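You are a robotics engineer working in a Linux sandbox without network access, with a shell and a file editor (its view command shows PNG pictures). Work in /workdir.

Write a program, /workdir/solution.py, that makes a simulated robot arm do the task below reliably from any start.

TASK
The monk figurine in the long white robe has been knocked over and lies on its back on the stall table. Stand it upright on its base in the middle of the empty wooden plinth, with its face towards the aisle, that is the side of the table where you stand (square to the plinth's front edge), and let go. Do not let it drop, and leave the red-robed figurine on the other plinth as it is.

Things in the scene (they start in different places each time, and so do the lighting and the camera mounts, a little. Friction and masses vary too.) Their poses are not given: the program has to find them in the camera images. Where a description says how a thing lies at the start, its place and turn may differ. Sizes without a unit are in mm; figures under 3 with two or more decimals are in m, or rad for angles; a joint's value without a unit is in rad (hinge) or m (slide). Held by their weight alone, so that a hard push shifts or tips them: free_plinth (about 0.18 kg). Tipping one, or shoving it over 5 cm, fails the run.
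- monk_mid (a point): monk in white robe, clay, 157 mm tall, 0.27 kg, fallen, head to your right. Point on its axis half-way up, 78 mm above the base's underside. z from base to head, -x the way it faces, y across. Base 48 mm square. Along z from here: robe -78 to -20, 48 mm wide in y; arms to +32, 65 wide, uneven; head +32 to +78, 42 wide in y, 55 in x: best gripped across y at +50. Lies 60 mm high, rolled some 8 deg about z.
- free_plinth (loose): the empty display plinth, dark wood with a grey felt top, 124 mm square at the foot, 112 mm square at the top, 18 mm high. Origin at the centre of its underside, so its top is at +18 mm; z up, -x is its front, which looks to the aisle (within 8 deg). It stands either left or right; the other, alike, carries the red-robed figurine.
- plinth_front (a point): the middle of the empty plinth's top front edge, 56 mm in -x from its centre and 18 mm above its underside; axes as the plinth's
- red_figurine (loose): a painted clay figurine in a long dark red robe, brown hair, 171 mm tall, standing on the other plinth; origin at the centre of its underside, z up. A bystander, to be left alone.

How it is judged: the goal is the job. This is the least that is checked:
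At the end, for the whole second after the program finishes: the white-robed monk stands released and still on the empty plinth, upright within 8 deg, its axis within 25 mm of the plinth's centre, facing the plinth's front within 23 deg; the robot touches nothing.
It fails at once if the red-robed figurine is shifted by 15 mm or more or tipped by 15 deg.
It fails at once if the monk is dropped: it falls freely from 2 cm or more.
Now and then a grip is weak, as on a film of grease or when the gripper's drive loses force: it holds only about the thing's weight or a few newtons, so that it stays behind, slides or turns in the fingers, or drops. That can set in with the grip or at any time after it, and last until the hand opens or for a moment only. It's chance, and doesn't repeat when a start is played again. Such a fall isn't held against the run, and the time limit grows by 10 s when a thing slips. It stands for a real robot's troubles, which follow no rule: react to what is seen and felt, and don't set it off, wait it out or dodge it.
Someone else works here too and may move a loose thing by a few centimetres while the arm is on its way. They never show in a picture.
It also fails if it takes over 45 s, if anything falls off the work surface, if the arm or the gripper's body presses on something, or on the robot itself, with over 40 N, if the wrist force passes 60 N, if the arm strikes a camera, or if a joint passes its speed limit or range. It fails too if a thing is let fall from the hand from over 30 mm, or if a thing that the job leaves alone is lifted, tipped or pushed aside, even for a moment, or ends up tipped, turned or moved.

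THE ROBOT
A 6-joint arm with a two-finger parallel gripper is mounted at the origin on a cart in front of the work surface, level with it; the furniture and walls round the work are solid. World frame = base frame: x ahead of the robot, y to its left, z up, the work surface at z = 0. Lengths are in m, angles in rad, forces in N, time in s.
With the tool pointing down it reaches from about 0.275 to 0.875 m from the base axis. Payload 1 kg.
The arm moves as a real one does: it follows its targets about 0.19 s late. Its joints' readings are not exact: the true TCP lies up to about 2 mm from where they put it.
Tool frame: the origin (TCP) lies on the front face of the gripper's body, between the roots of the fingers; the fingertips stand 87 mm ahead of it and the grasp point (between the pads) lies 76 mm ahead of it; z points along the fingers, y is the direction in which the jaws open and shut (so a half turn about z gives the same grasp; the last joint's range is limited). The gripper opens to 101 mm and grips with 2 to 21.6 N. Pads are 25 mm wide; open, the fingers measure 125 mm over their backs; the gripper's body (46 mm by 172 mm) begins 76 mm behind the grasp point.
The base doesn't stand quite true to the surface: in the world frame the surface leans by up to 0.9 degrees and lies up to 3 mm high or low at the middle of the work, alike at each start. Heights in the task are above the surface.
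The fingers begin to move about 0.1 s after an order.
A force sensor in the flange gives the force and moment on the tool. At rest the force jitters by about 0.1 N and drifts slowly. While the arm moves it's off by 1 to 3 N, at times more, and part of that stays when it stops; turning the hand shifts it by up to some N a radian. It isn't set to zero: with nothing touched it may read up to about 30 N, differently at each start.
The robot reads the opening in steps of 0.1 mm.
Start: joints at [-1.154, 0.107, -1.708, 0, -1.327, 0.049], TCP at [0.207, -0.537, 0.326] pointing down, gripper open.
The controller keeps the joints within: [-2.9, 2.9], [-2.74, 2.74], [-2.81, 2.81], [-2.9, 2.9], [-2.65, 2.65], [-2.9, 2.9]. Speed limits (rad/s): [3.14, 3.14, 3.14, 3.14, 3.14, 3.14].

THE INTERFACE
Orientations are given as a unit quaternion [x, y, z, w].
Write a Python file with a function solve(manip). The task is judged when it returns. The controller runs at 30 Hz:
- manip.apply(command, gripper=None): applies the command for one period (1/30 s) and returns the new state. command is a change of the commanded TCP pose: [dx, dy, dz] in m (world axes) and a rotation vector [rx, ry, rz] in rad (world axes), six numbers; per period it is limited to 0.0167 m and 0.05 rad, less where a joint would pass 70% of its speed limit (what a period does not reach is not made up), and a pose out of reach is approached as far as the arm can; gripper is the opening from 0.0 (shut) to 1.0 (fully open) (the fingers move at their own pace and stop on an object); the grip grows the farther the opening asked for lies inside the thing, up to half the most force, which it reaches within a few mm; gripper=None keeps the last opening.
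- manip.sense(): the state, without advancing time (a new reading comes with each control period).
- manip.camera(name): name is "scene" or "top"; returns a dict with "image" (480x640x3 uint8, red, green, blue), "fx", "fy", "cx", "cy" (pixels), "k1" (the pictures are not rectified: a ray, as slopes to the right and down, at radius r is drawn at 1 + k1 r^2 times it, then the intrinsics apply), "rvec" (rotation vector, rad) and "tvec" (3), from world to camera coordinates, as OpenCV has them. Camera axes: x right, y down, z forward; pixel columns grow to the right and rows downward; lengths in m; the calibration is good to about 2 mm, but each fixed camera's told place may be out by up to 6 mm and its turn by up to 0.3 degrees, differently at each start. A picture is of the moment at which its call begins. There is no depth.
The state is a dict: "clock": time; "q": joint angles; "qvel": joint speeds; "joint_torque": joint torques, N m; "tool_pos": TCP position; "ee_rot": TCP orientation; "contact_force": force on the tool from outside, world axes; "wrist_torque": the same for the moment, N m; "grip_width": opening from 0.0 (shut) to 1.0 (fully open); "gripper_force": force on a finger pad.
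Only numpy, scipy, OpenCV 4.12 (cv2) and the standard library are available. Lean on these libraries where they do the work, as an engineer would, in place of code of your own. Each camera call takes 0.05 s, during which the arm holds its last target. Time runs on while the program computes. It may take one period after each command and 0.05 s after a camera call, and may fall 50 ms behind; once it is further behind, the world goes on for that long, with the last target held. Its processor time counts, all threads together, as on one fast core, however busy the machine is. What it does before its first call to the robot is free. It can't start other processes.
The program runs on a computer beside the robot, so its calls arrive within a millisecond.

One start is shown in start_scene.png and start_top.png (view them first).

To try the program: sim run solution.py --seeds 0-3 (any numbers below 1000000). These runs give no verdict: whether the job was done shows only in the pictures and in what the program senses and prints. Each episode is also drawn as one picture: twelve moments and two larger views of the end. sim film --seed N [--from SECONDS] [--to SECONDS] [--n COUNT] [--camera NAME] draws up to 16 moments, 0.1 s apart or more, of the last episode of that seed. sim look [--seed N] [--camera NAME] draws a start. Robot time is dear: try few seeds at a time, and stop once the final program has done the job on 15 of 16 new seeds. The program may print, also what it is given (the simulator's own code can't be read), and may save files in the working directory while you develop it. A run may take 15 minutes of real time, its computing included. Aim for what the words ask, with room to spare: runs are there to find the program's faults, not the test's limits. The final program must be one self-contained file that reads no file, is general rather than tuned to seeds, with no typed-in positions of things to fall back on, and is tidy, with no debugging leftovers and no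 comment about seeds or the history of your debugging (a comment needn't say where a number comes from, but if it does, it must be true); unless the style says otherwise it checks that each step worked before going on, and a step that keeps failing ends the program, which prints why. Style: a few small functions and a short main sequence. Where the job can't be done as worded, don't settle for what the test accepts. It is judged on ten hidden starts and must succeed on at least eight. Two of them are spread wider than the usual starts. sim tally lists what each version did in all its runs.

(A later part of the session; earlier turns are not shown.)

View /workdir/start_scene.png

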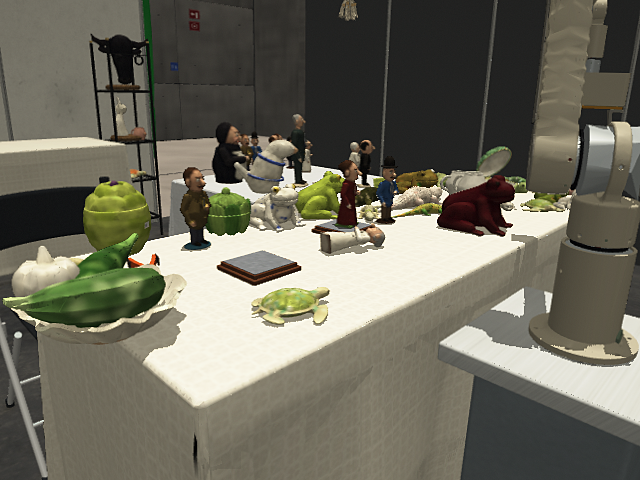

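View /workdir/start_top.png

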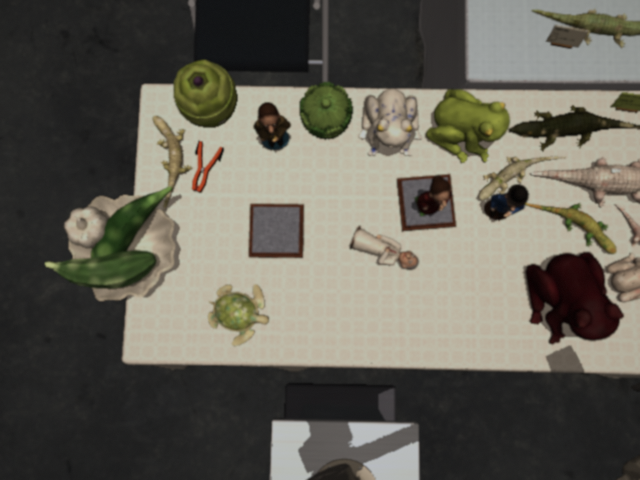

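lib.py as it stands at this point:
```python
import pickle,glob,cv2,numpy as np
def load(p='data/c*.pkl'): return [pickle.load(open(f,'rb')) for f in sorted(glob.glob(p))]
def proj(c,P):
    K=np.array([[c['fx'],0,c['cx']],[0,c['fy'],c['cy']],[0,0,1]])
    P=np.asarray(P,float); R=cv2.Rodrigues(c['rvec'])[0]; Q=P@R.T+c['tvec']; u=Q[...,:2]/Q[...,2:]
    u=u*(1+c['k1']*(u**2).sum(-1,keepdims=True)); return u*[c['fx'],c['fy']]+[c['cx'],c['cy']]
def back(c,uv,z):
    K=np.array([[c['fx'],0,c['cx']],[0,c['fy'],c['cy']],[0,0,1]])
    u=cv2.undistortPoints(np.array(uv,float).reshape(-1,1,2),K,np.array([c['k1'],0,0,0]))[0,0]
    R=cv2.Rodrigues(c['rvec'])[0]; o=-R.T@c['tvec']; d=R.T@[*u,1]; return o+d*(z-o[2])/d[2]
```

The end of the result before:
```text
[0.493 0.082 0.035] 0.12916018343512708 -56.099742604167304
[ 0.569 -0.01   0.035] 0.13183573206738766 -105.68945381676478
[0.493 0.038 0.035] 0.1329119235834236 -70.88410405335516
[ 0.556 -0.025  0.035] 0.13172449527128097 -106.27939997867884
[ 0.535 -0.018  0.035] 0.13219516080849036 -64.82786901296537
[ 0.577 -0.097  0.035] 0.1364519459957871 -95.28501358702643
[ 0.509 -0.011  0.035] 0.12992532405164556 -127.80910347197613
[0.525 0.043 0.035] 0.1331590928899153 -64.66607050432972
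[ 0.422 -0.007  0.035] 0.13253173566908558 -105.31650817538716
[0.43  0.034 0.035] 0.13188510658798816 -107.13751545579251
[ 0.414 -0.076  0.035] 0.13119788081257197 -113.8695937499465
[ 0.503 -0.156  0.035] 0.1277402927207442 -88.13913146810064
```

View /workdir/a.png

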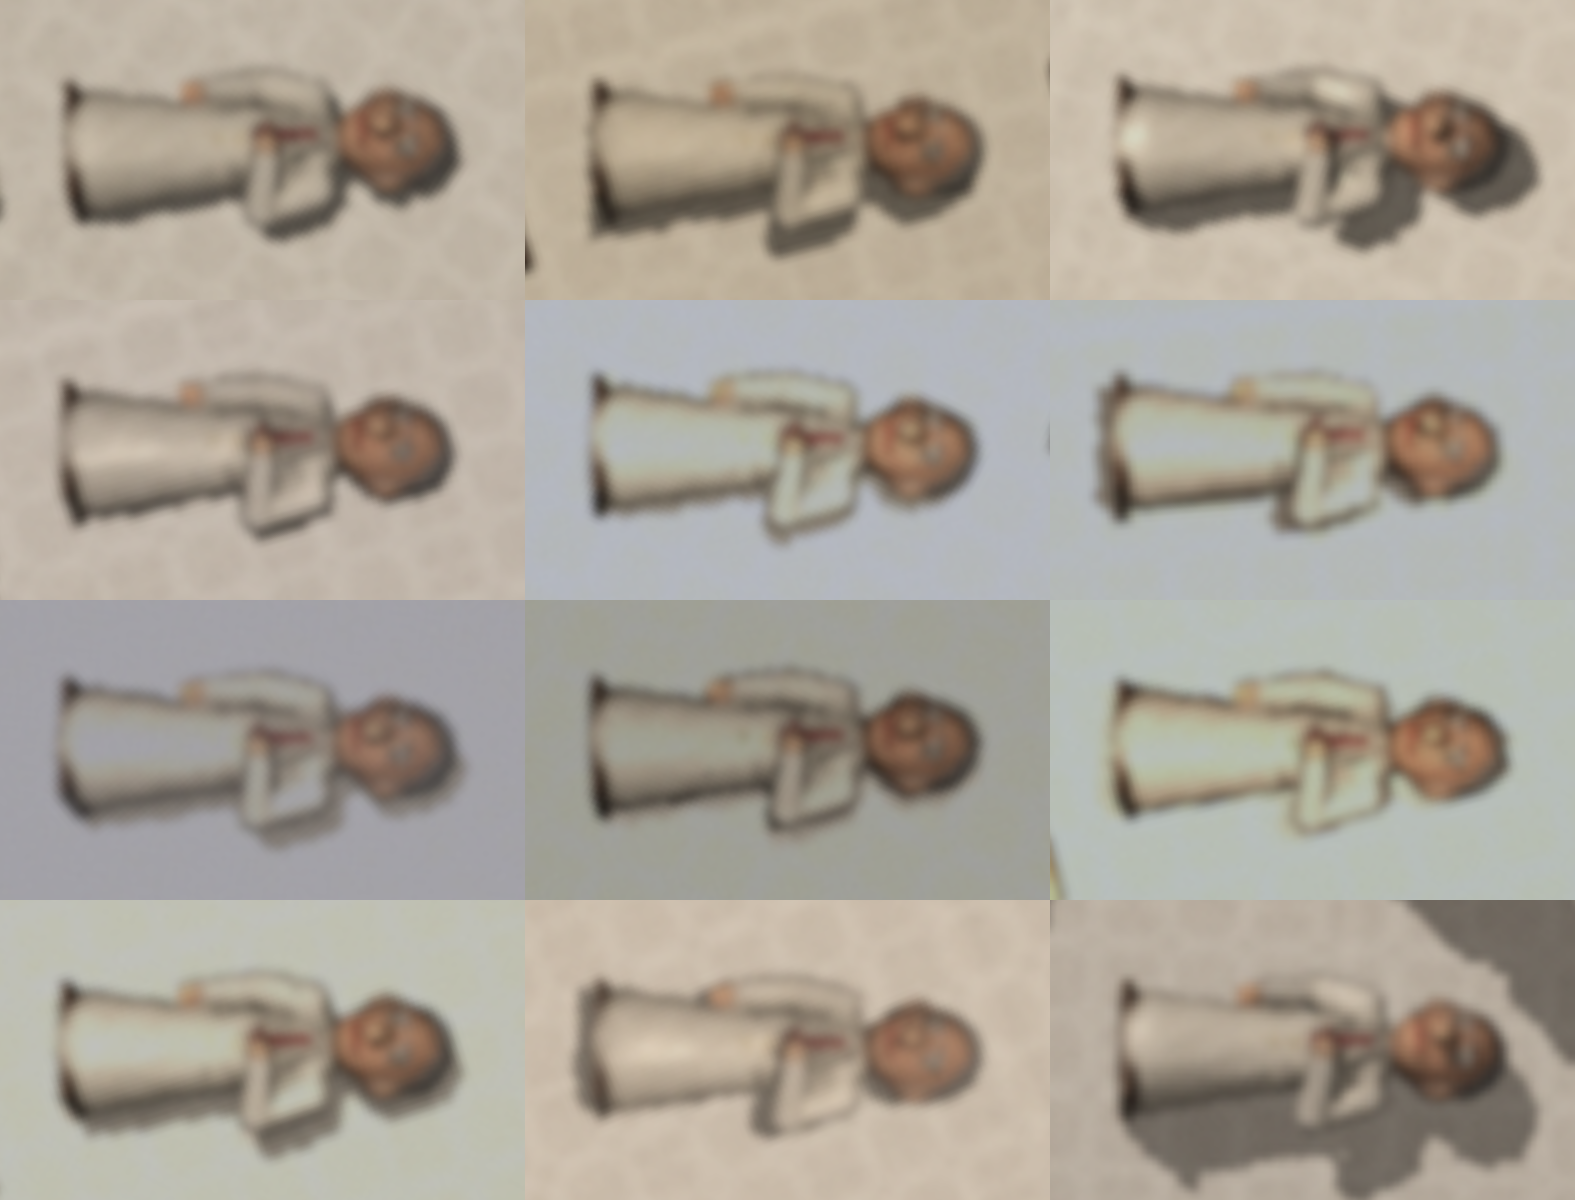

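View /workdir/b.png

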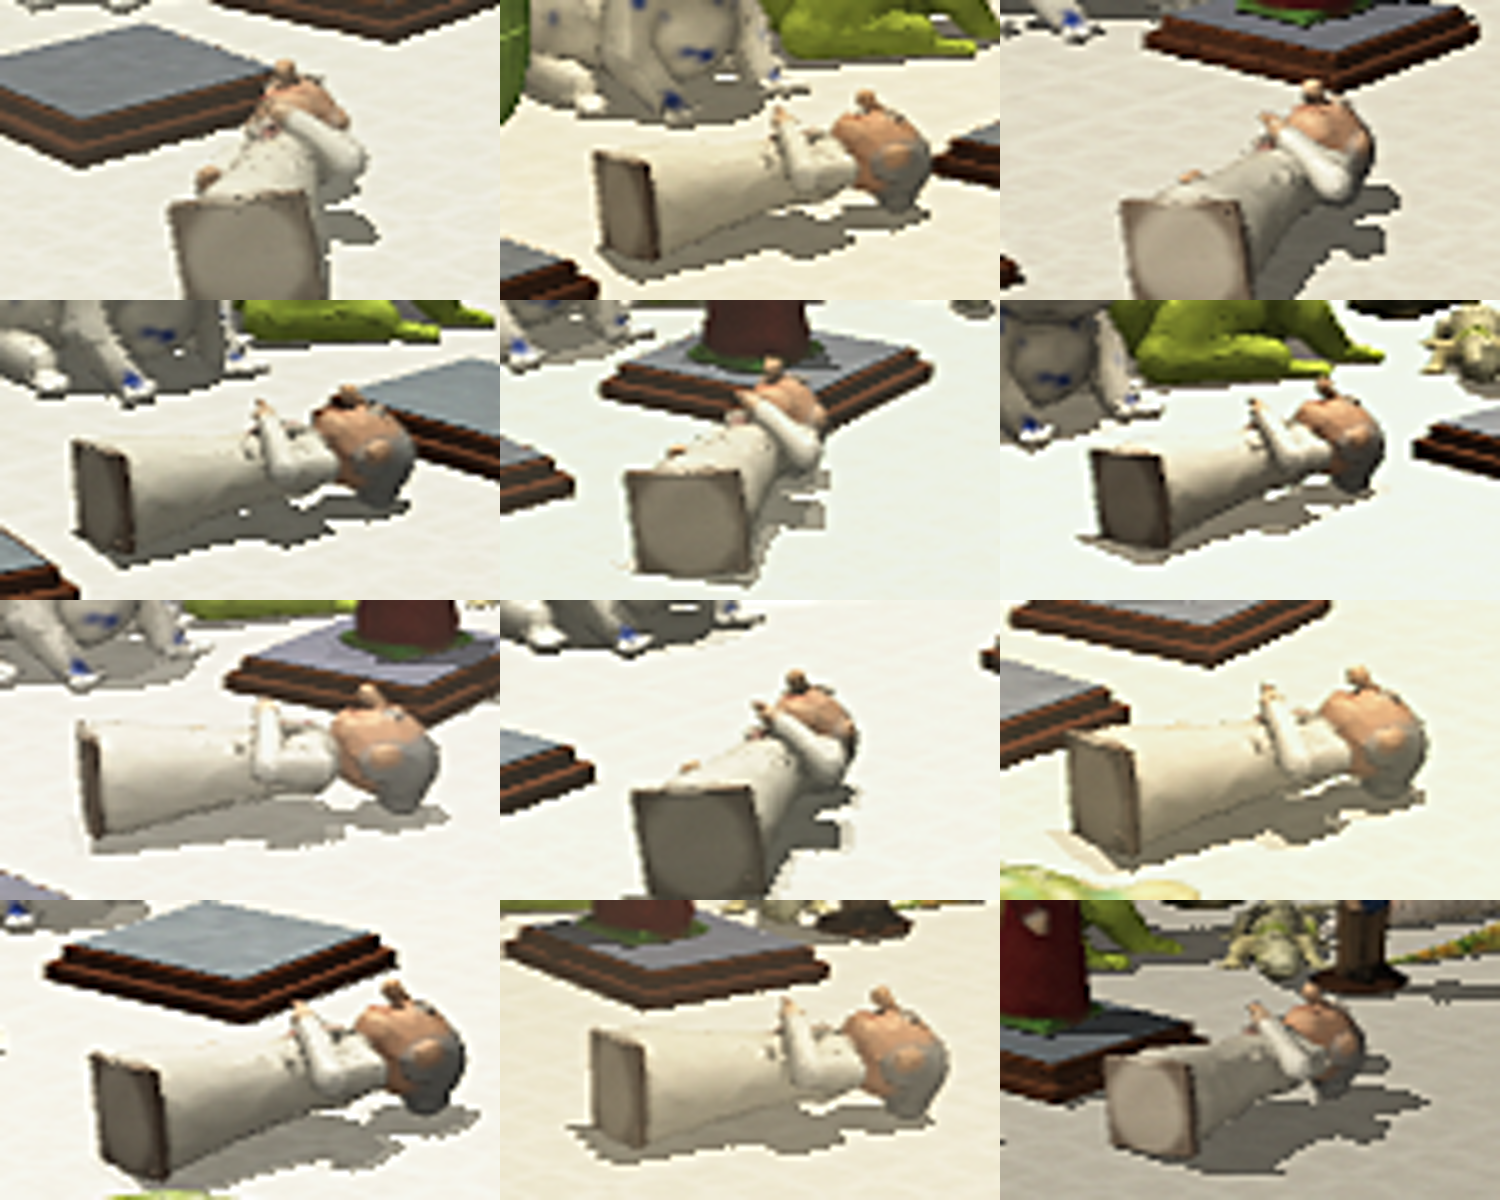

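```bash
cd /workdir; cat > e1.py <<'E'
import numpy as np, pickle
from scipy.spatial.transform import Rotation as Ro
def solve(m):
    L=[];I=[]
    s=m.sense(); st=dict(p=s['tool_pos'].copy(),R=Ro.from_quat(s['ee_rot']))
    def step(d,g=None):
        s=m.apply(d,g); L.append(dict(s,cp=st['p'].copy(),cR=st['R'].as_quat())); return s
    def wait(t,g=None):
        for i in range(int(t*30)): s=step(np.zeros(6),g)
        return s
    def move(p,R,T):
        p0,R0=st['p'].copy(),st['R']; rv=(R*R0.inv()).as_rotvec(); n=int(T*30); u0=0
        for i in range(1,n+1):
            u=.5-.5*np.cos(np.pi*i/n); st['p']=p0+(p-p0)*u; st['R']=Ro.from_rotvec(rv*u)*R0
            step(np.r_[(p-p0),rv]*(u-u0)); u0=u
    def snap(n):
        s=m.sense(); I.append(dict(n=n,s=s,top=m.camera('top'),scene=m.camera('scene')))
        print(n,round(s['clock'],2),s['tool_pos'].round(4),(s['tool_pos']-st['p']).round(4),np.degrees((Ro.from_quat(s['ee_rot'])*st['R'].inv()).as_rotvec()).round(2),s['q'].round(2),s['contact_force'].round(2),s['wrist_torque'].round(3),round(s['grip_width']*101,1),round(s['gripper_force'],1))
    def down(yaw): return Ro.from_euler('z',yaw)*Ro.from_euler('x',np.pi)
    print(Ro.from_quat(s['ee_rot']).as_matrix().round(2))
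    snap('0'); wait(1.5); snap('1')
    st['p']=m.sense()['tool_pos'].copy(); st['R']=Ro.from_quat(m.sense()['ee_rot'])
    h=np.array([.493,.082,.033]); yaw=np.radians(-56.1); a=np.array([np.cos(yaw),np.sin(yaw),0]); Z=np.array([0,0,1.])
    move(h+Z*.25,down(yaw),3); wait(.6); snap('hov')
    move(h+Z*.16,down(yaw),1); wait(.6); snap('hov2')
    move(h+Z*.076,down(yaw),1); wait(.6); snap('at')
    wait(1.2,0.); snap('shut')
    for k in range(1,7):
        t=np.radians(k*12); move(h+Z*(.076+.13*np.sin(t))-a*.13*(1-np.cos(t))*.7,down(yaw),.5); wait(.3); snap('arc%d'%k)
    move(st['p']+Z*.02,down(yaw),.8); wait(1); snap('hang')
    move(np.array([.45,0.,st['p'][2]]),down(0),2); wait(1); snap('turn')
    w=m.sense()['grip_width']
    for d in (4,3,2,1.5):
        wait(.7,w-d/101); snap('loose%g'%d)
    pickle.dump((L,I),open('/workdir/e1.pkl','wb'))
E
sim run e1.py --seeds 0
cat > v3.py <<'E'
from lib import *
import sys
L,I=pickle.load(open(sys.argv[1],'rb'))
T=[];S=[]
for i in I:
    for n,O in (('top',T),('scene',S)):
        c=proj(i[n],i['s']['tool_pos']-[0,0,.09]).astype(int)
        im=cv2.getRectSubPix(np.ascontiguousarray(i[n]['image'][...,::-1]),(150,150),(float(np.clip(c[0],0,639)),float(np.clip(c[1],0,479))))
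        im=cv2.resize(im,None,fx=2.6,fy=2.6,interpolation=cv2.INTER_CUBIC); cv2.putText(im,str(i['n']),(5,20),0,.7,(0,0,255),2); O.append(im)
for n,t in (('a',T),('b',S)):
    t=t[-16:]
    while len(t)%4: t.append(t[0]*0)
    cv2.imwrite(n+'.png',np.vstack([np.hstack(t[i:i+4]) for i in range(0,len(t),4)]))
E
python3 v3.py e1.pkl
```

View /workdir/b.png

View /workdir/a.png

```text
seed 0: ran (25.0 s)
  peaks (forces smoothed over 0.04 s; joint_speed as a share of its limit): {'wrist_N': 2.35, 'joint_speed': 0.32}
  printed:
    [[ 0.36 -0.93 -0.01]
     [-0.93 -0.36  0.02]
     [-0.02 -0.   -1.  ]]
    0 0.0 [ 0.2054 -0.5323  0.3125] [0. 0. 0.] [0. 0. 0.] [-1.15  0.12 -1.72  0.   -1.33  0.05] [ 3.22  5.5  -9.17] [ 0.171 -0.025  0.046] 101.0 0.0
    1 1.6 [ 0.2054 -0.5322  0.3124] [ 0.      0.0001 -0.0001] [0.01 0.   0.  ] [-1.15  0.12 -1.72  0.   -1.33  0.05] [ 3.27  6.41 -9.66] [ 0.194 -0.027  0.049] 101.0 0.0
    hov 5.3 [0.4944 0.0773 0.2965] [ 0.0014 -0.0047  0.0135] [-1.2  -0.71  0.03] [ 0.22 -0.06 -1.93 -0.02 -1.26  1.21] [  1.53   5.66 -10.23] [0.196 0.05  0.042] 101.0 0.0
    hov2 7.0 [0.4946 0.0776 0.2068] [ 0.0016 -0.0044  0.0138] [-1.19 -0.74  0.05] [ 0.22  0.03 -2.02 -0.03 -1.08  1.21] [ 1.26  6.77 -9.67] [0.233 0.063 0.057] 101.0 0.0
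    at 8.7 [0.4946 0.0776 0.1228] [ 0.0016 -0.0044  0.0138] [-1.2  -0.74  0.05] [ 0.22  0.16 -2.07 -0.03 -0.91  1.22] [ 1.63  5.67 -9.17] [0.206 0.039 0.051] 101.0 0.0
    shut 10.0 [0.4946 0.0776 0.1227] [ 0.0016 -0.0044  0.0137] [-1.2  -0.74 -0.03] [ 0.22  0.16 -2.07 -0.03 -0.91  1.22] [ 2.11  4.88 -9.68] [ 0.193 -0.05   0.012] 31.9 9.3
    arc1 10.9 [0.4931 0.0792 0.1488] [ 0.0012 -0.0044  0.0128] [-1.19 -0.7   0.01] [ 0.23  0.11 -2.06 -0.03 -0.96  1.22] [  1.78   6.44 -10.56] [0.27  0.005 0.035] 31.7 9.3
    arc2 11.8 [0.4902 0.0841 0.175 ] [ 0.0016 -0.0045  0.0131] [-1.18 -0.74  0.01] [ 0.24  0.07 -2.05 -0.03 -1.02  1.23] [  2.59   6.15 -11.08] [ 0.256 -0.031  0.038] 31.4 9.4
    arc3 12.7 [0.4848 0.0919 0.1985] [ 0.0015 -0.0045  0.0131] [-1.19 -0.73  0.03] [ 0.25  0.03 -2.05 -0.03 -1.06  1.25] [  2.46   6.29 -11.6 ] [ 0.238 -0.018  0.046] 30.2 9.4
    arc4 13.6 [0.4778 0.1025 0.2188] [ 0.0016 -0.0045  0.0132] [-1.18 -0.73  0.04] [ 0.28 -0.01 -2.04 -0.03 -1.11  1.27] [  1.16   6.18 -11.34] [0.236 0.059 0.049] 28.2 8.8
    arc5 14.5 [0.4693 0.1152 0.2351] [ 0.0017 -0.0046  0.0135] [-1.19 -0.74  0.06] [ 0.31 -0.04 -2.04 -0.03 -1.14  1.3 ] [  1.8    5.78 -10.97] [0.215 0.073 0.046] 24.3 8.5
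    arc6 15.4 [0.4597 0.1295 0.2462] [ 0.0018 -0.0047  0.0136] [-1.2  -0.75  0.06] [ 0.34 -0.07 -2.04 -0.03 -1.16  1.33] [ 1.79  5.29 -9.9 ] [0.192 0.044 0.044] 0.5 0.0
    hang 17.3 [0.4593 0.1298 0.2661] [ 0.0014 -0.0044  0.0135] [-1.2  -0.71  0.04] [ 0.35 -0.09 -2.02 -0.03 -1.21  1.33] [  1.65   5.69 -10.22] [0.216 0.04  0.05 ] 0.5 0.0
    turn 20.4 [ 0.4514 -0.0044  0.2662] [ 0.0014 -0.0044  0.0135] [-0.08 -1.39  0.04] [ 0.05 -0.17 -2.09 -0.   -1.2   0.05] [-2.26  4.02 -9.21] [0.073 0.126 0.032] 0.5 0.0
    loose4 21.2 [ 0.4514 -0.0045  0.2661] [ 0.0014 -0.0045  0.0135] [-0.08 -1.39  0.04] [ 0.05 -0.17 -2.09 -0.   -1.2   0.05] [-1.93  4.35 -9.19] [0.074 0.117 0.033] 0.5 0.0
    loose3 22.0 [ 0.4514 -0.0044  0.2662] [ 0.0014 -0.0044  0.0135] [-0.08 -1.39  0.04] [ 0.05 -0.17 -2.09 -0.   -1.2   0.05] [-2.04  4.27 -8.97] [0.083 0.117 0.03 ] 0.5 0.0
    loose2 22.8 [ 0.4514 -0.0044  0.2661] [ 0.0014 -0.0044  0.0135] [-0.08 -1.39  0.05] [ 0.05 -0.17 -2.09 -0.   -1.2   0.05] [-1.84  4.37 -9.26] [0.08  0.1   0.031] 0.5 0.0
    loose1.5 23.6 [ 0.4514 -0.0044  0.2661] [ 0.0014 -0.0044  0.0135] [-0.08 -1.39  0.04] [ 0.05 -0.17 -2.09 -0.   -1.2   0.05] [-1.86  4.48 -9.13] [0.075 0.109 0.037] 0.5 0.0
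seed 0 drawn, picture: /workdir/pics/film_15_0.png
1 run
```

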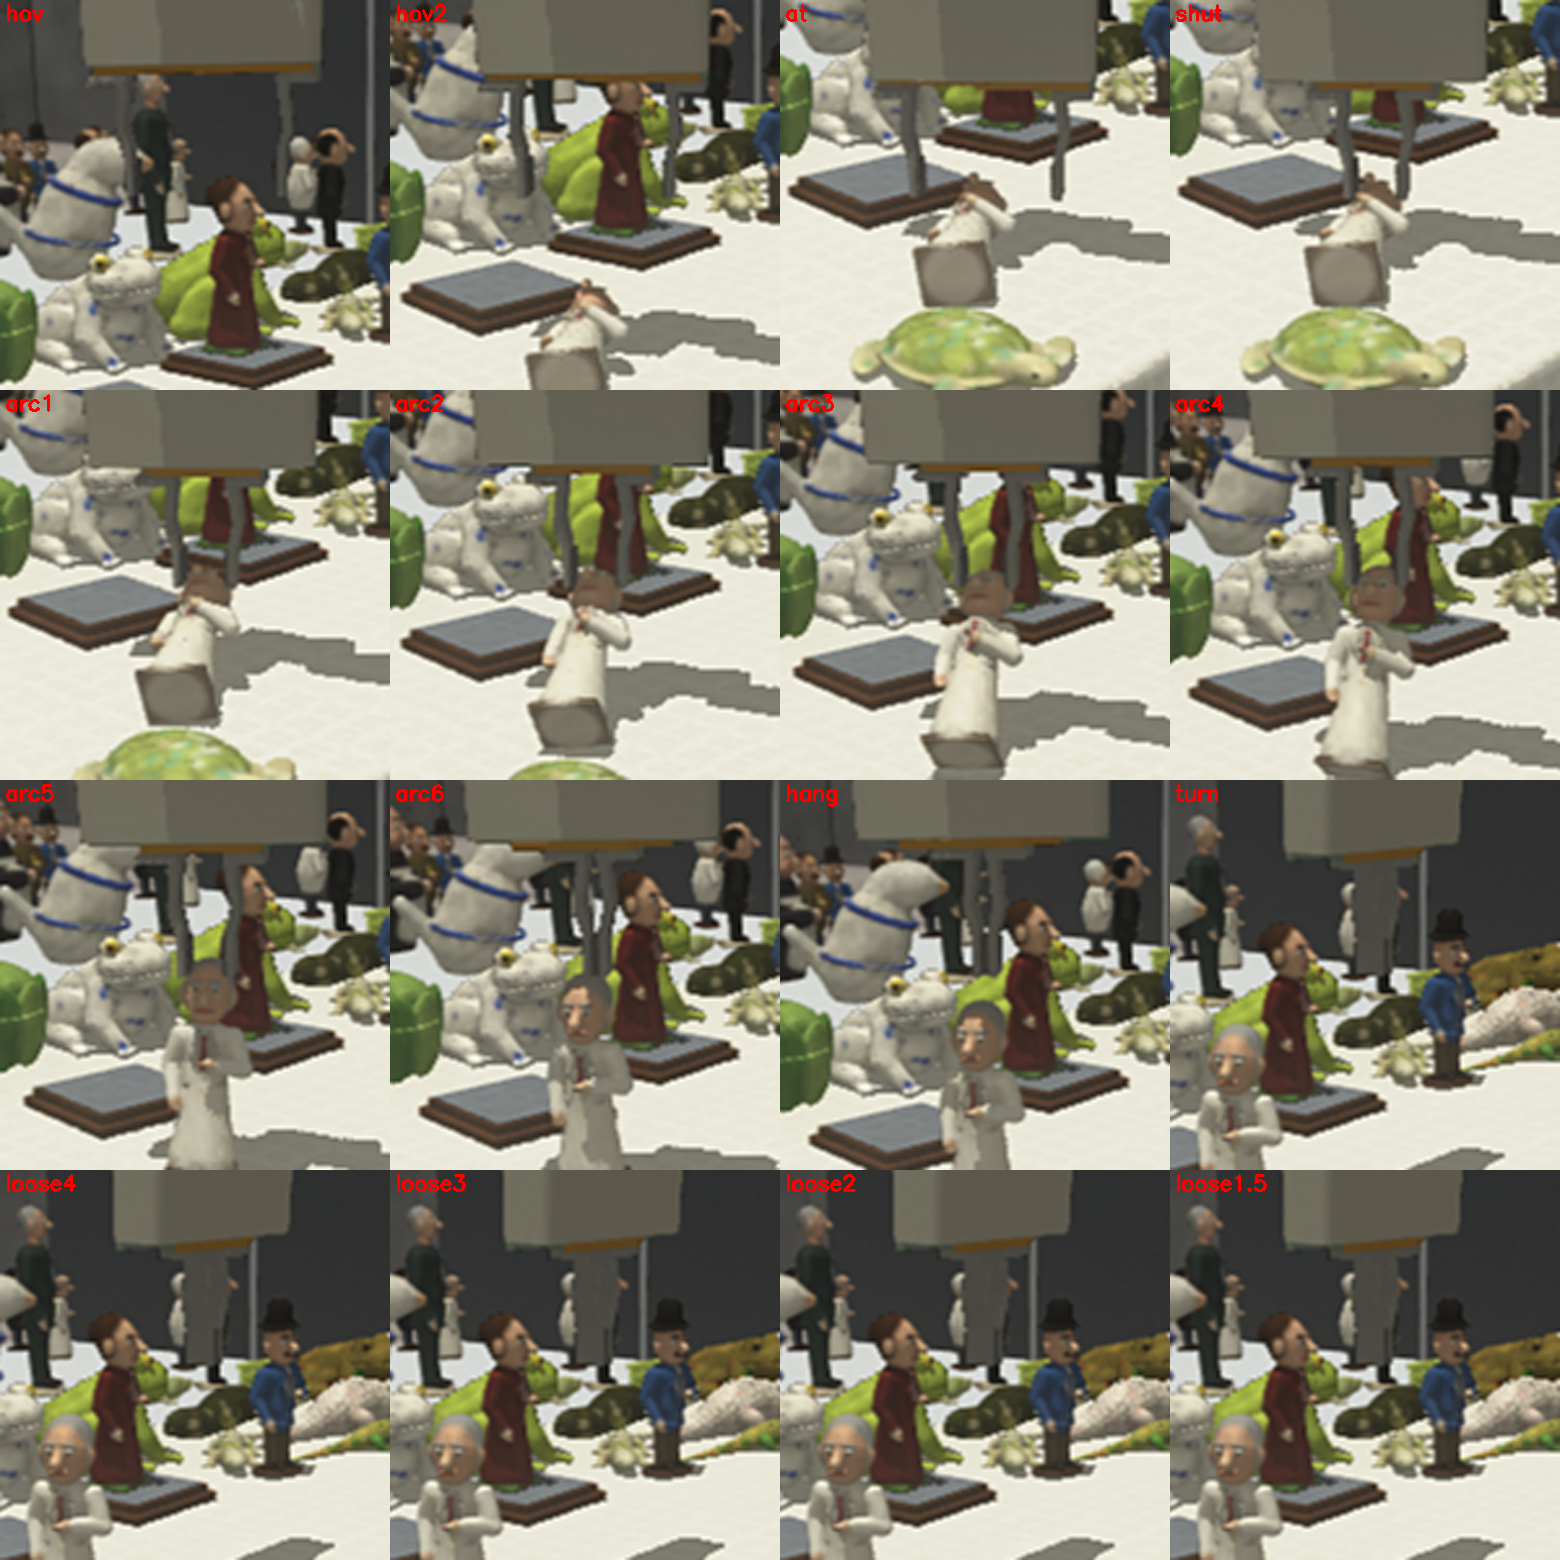

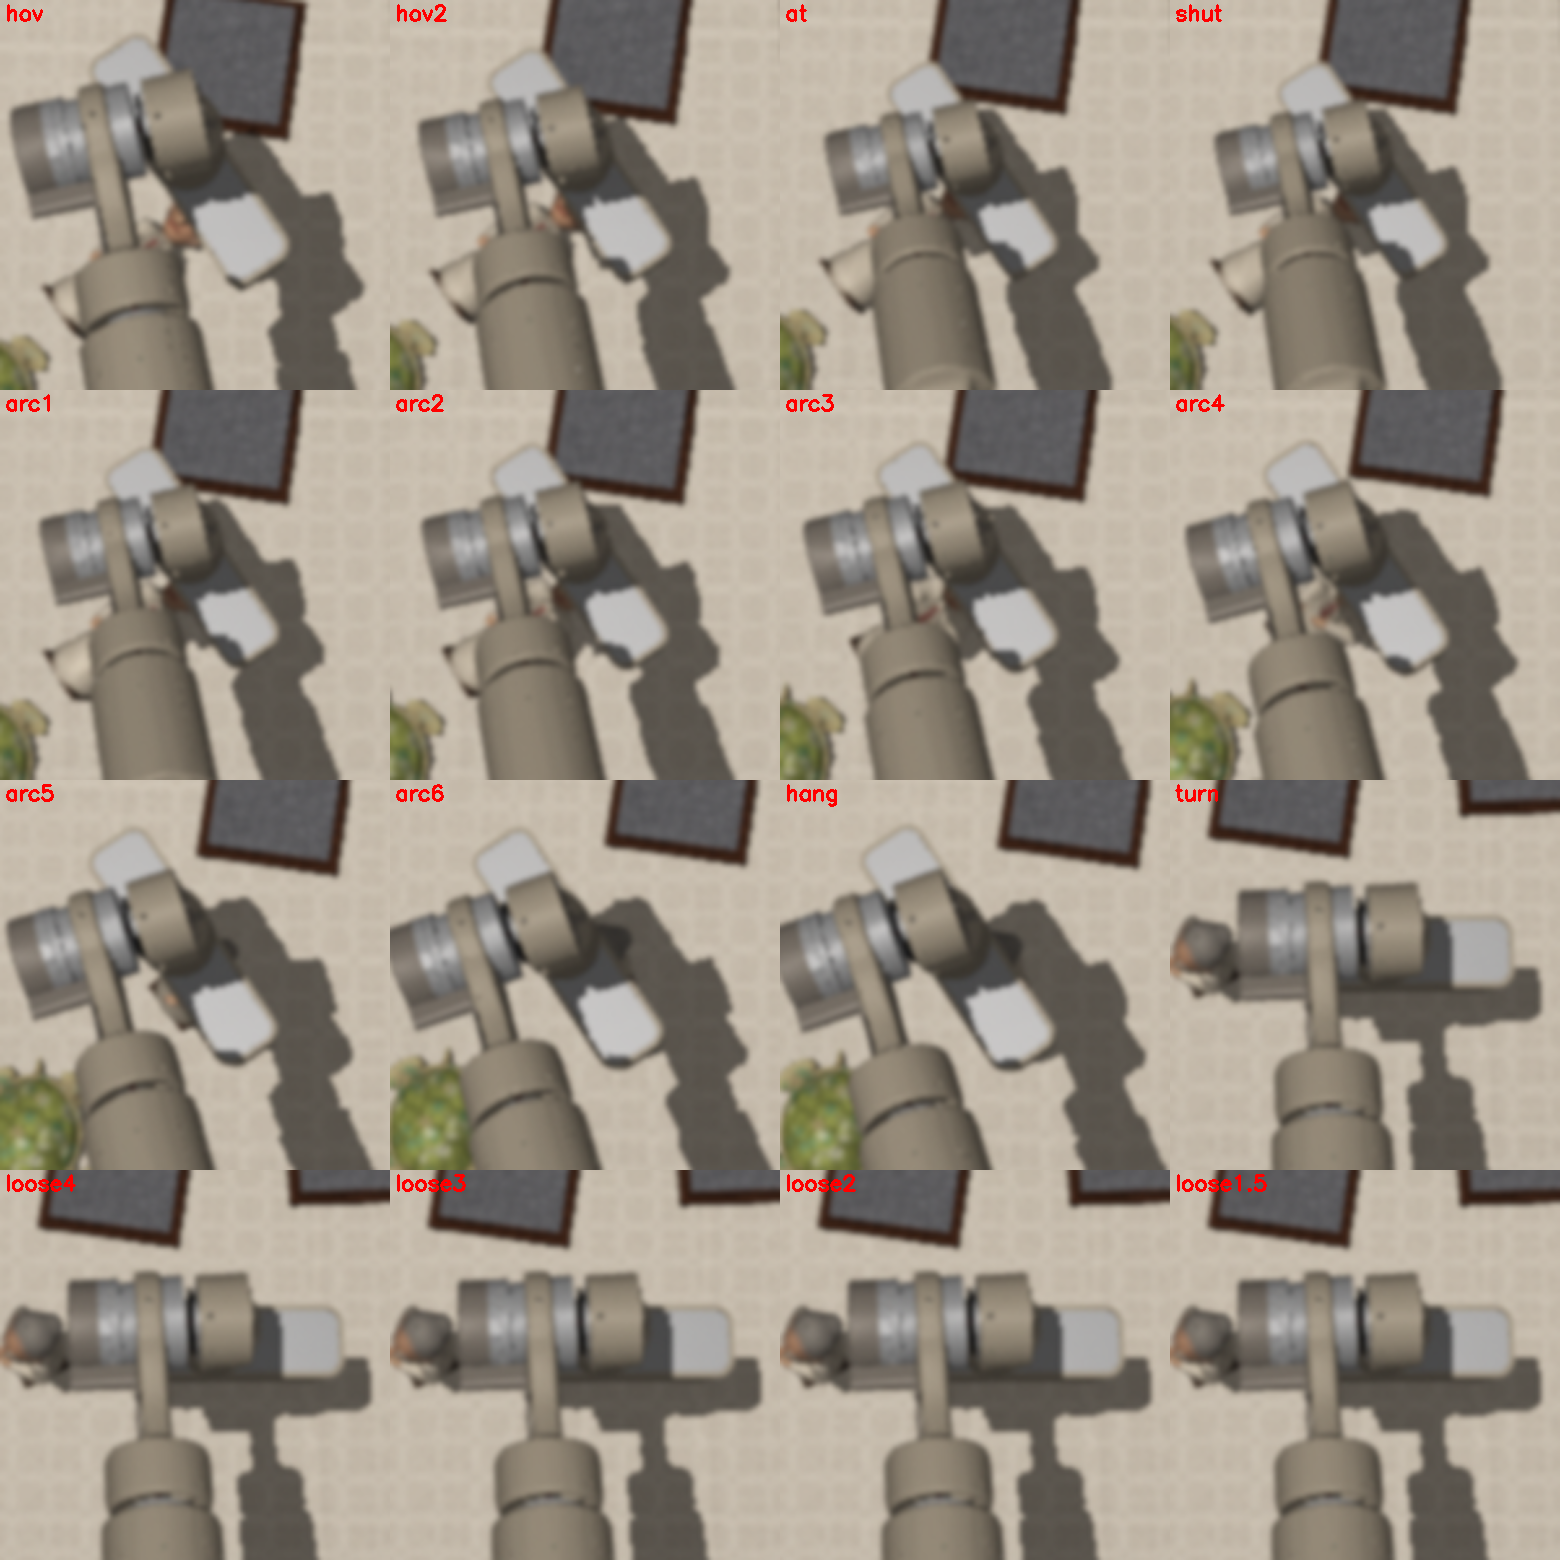

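```bash
cd /workdir; python3 - <<'E'
import pickle,numpy as np
L,I=pickle.load(open('e1.pkl','rb'))
for s in L[40:160:6]: print(round(s['clock'],2),(s['tool_pos']-s['cp']).round(4),s['contact_force'].round(1))
for s in L[245:285:2]: print(round(s['clock'],2),s['grip_width']*101,s['gripper_force'])
s=open('e1.py').read()
s=s.replace("snap('0'); wait(1.5); snap('1')","snap('0')").replace("snap('hov')","snap('hov'); st['p']=m.sense()['tool_pos'].copy(); st['R']=Ro.from_quat(m.sense()['ee_rot'])")
s=s.replace(".082,.033]",".082,.028]").replace("(4,3,2,1.5)","(3,2,1.5,1)")
open('e1.py','w').write(s)
E
sim run e1.py --seeds 0;python3 v3.py e1.pkl
```

View /workdir/b.png

```text
1.47 [-0.      0.0002 -0.0004] [ 3.4  6.2 -9.4]
1.77 [-0.0003 -0.0008  0.0003] [  3.8   6.2 -10. ]
1.97 [-0.0045 -0.011   0.0036] [  3.7   5.9 -10.4]
2.17 [-0.0086 -0.0247  0.0125] [  2.5   5.6 -10.2]
2.37 [-0.0132 -0.0357  0.0151] [  2.    5.1 -10.6]
2.57 [-0.0173 -0.0451  0.0162] [ 3.2  5.1 -9.3]
2.77 [-0.0206 -0.0529  0.0172] [  3.5   7.  -10.8]
2.97 [-0.023  -0.0586  0.018 ] [ 2.9  6.2 -9.1]
3.17 [-0.0244 -0.0619  0.0184] [  2.2   5.7 -10.7]
3.37 [-0.0248 -0.0628  0.0185] [ 2.1  4.  -9.9]
3.57 [-0.0243 -0.0611  0.0184] [ 2.1  4.3 -9.7]
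3.77 [-0.0235 -0.0568  0.0173] [ 2.3  4.8 -9.3]
3.97 [-0.0208 -0.0503  0.017 ] [  1.8   5.8 -10.6]
4.17 [-0.0171 -0.0416  0.0164] [  1.5   5.  -10.1]
4.37 [-0.0126 -0.0312  0.0156] [  1.    5.9 -10.6]
4.57 [-0.0068 -0.0197  0.0148] [  2.4   6.  -10.3]
4.77 [-0.0009 -0.0086  0.0136] [  1.4   5.3 -10.1]
4.97 [ 0.001  -0.0053  0.0135] [  1.6   5.8 -10. ]
5.17 [ 0.0013 -0.0048  0.0135] [  1.1   5.  -10.1]
5.47 [ 0.0014 -0.0045  0.0145] [ 1.3  5.6 -9.9]
8.6 101.03609291244787 0.0
8.67 101.03609291244787 0.0
8.83 101.03609291244787 0.0
8.9 101.03609291244787 0.0
8.97 96.13547746674608 0.0
9.03 87.79400436767916 0.0
9.1 78.51411554496724 0.0
9.17 69.02568989477864 0.0
9.23 59.4329958308517 0.0
9.3 49.84030176692475 0.0
9.37 40.35187611673615 0.1490414049771971
9.43 32.01040301766925 9.322539710994988
9.5 31.90613460393091 9.31259256973135
9.57 31.90613460393091 9.300727296467812
9.63 31.90613460393091 9.316315668475
9.7 31.90613460393091 9.275599782449717
9.77 31.90613460393091 9.290018519568548
9.83 31.90613460393091 9.284836907791032
9.9 31.90613460393091 9.278515484875243
9.97 31.90613460393091 9.291159370586684
seed 0: ran (23.4 s)
  peaks (forces smoothed over 0.04 s; joint_speed as a share of its limit): {'wrist_N': 2.58, 'joint_speed': 0.31}
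  printed:
    [[ 0.36 -0.93 -0.01]
     [-0.93 -0.36  0.02]
     [-0.02 -0.   -1.  ]]
    0 0.0 [ 0.2054 -0.5323  0.3125] [0. 0. 0.] [0. 0. 0.] [-1.15  0.12 -1.72  0.   -1.33  0.05] [ 3.22  5.5  -9.17] [ 0.171 -0.025  0.046] 101.0 0.0
    hov 3.7 [0.4944 0.0772 0.2918] [ 0.0014 -0.0048  0.0138] [-1.23 -0.72  0.03] [ 0.22 -0.06 -1.94 -0.03 -1.25  1.21] [ 1.09  5.78 -9.78] [0.207 0.065 0.049] 101.0 0.0
    hov2 5.4 [0.4932 0.0823 0.1883] [0.0002 0.0003 0.0003] [ 0.01 -0.04  0.02] [ 0.22  0.06 -2.03  0.   -1.05  1.2 ] [ 1.34  5.96 -9.78] [0.191 0.041 0.045] 101.0 0.0
    at 7.1 [0.4932 0.0821 0.1043] [0.0002 0.0001 0.0003] [ 0.01 -0.03  0.01] [ 0.22  0.19 -2.07  0.   -0.88  1.2 ] [ 1.29  6.75 -9.54] [0.213 0.04  0.052] 101.0 0.0
    shut 8.4 [0.4933 0.0822 0.1041] [0.0003 0.0002 0.0001] [ 0.02 -0.04 -0.06] [ 0.22  0.19 -2.07  0.   -0.88  1.2 ] [ 2.67  6.23 -9.74] [ 0.229 -0.104  0.013] 39.9 10.8
    arc1 9.3 [0.4917 0.0837 0.1303] [-0.0002  0.     -0.0007] [ 0.02  0.01 -0.04] [ 0.22  0.14 -2.06  0.   -0.93  1.2 ] [  1.9    5.83 -10.83] [ 0.205 -0.038  0.029] 39.9 10.8
    arc2 10.2 [0.4888 0.0886 0.1565] [ 0.0002  0.0001 -0.0004] [ 0.01 -0.04 -0.01] [ 0.24  0.1  -2.06  0.   -0.99  1.22] [  1.98   6.1  -11.18] [ 0.207 -0.05   0.025] 39.8 10.8
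    arc3 11.1 [0.4835 0.0965 0.1801] [ 0.0002  0.     -0.0003] [ 0.01 -0.03  0.  ] [ 0.25  0.05 -2.05  0.   -1.03  1.23] [  1.96   5.58 -11.84] [ 0.2   -0.043  0.033] 39.8 10.8
    arc4 12.0 [0.4764 0.107  0.2003] [ 0.0002 -0.     -0.0003] [ 0.01 -0.01  0.02] [ 0.28  0.01 -2.05  0.   -1.08  1.26] [  2.62   5.86 -11.83] [ 0.199 -0.046  0.039] 39.7 10.8
    arc5 12.9 [0.4675 0.1198 0.2161] [-0.0001  0.0001 -0.0005] [0.02 0.04 0.01] [ 0.31 -0.02 -2.05  0.   -1.11  1.29] [  2.16   6.33 -11.77] [0.245 0.011 0.041] 39.7 10.8
    arc6 13.8 [0.4581 0.1342 0.2274] [ 0.0001  0.     -0.0002] [0.02 0.   0.02] [ 0.34 -0.05 -2.05  0.   -1.13  1.32] [  2.08   5.4  -12.07] [ 0.19  -0.017  0.04 ] 39.7 10.8
    hang 15.7 [0.458  0.1343 0.2476] [0.     0.0001 0.    ] [ 0.   -0.    0.01] [ 0.34 -0.07 -2.04  0.   -1.17  1.32] [  1.7    5.57 -12.02] [ 0.172 -0.013  0.039] 39.7 10.8
    turn 18.8 [4.500e-01 1.000e-04 2.477e-01] [0.     0.0001 0.    ] [0.01 0.   0.01] [ 0.06 -0.14 -2.1   0.   -1.18  0.06] [ -2.08   3.51 -12.04] [0.071 0.066 0.03 ] 39.7 10.8
    loose3 19.6 [4.500e-01 1.000e-04 2.476e-01] [ 0.      0.0001 -0.    ] [0.   0.01 0.01] [ 0.06 -0.14 -2.1   0.   -1.18  0.06] [ -1.8    3.53 -11.52] [0.077 0.065 0.029] 39.7 10.8
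    loose2 20.4 [4.500e-01 1.000e-04 2.476e-01] [ 0.      0.0001 -0.    ] [0.01 0.01 0.01] [ 0.06 -0.14 -2.1   0.   -1.18  0.06] [ -2.17   3.46 -11.63] [0.075 0.061 0.025] 39.7 10.8
    loose1.5 21.2 [4.500e-01 1.000e-04 2.476e-01] [ 0.      0.0001 -0.    ] [0.   0.01 0.01] [ 0.06 -0.14 -2.1   0.   -1.18  0.06] [ -2.1    3.72 -11.49] [0.08  0.067 0.037] 39.6 10.8
    loose1 22.0 [4.500e-01 1.000e-04 2.476e-01] [ 0.      0.0001 -0.    ] [0.01 0.01 0.01] [ 0.06 -0.14 -2.1   0.   -1.18  0.06] [ -2.34   4.06 -11.41] [0.093 0.077 0.027] 39.6 10.8
seed 0 drawn, picture: /workdir/pics/film_16_0.png
1 run
```

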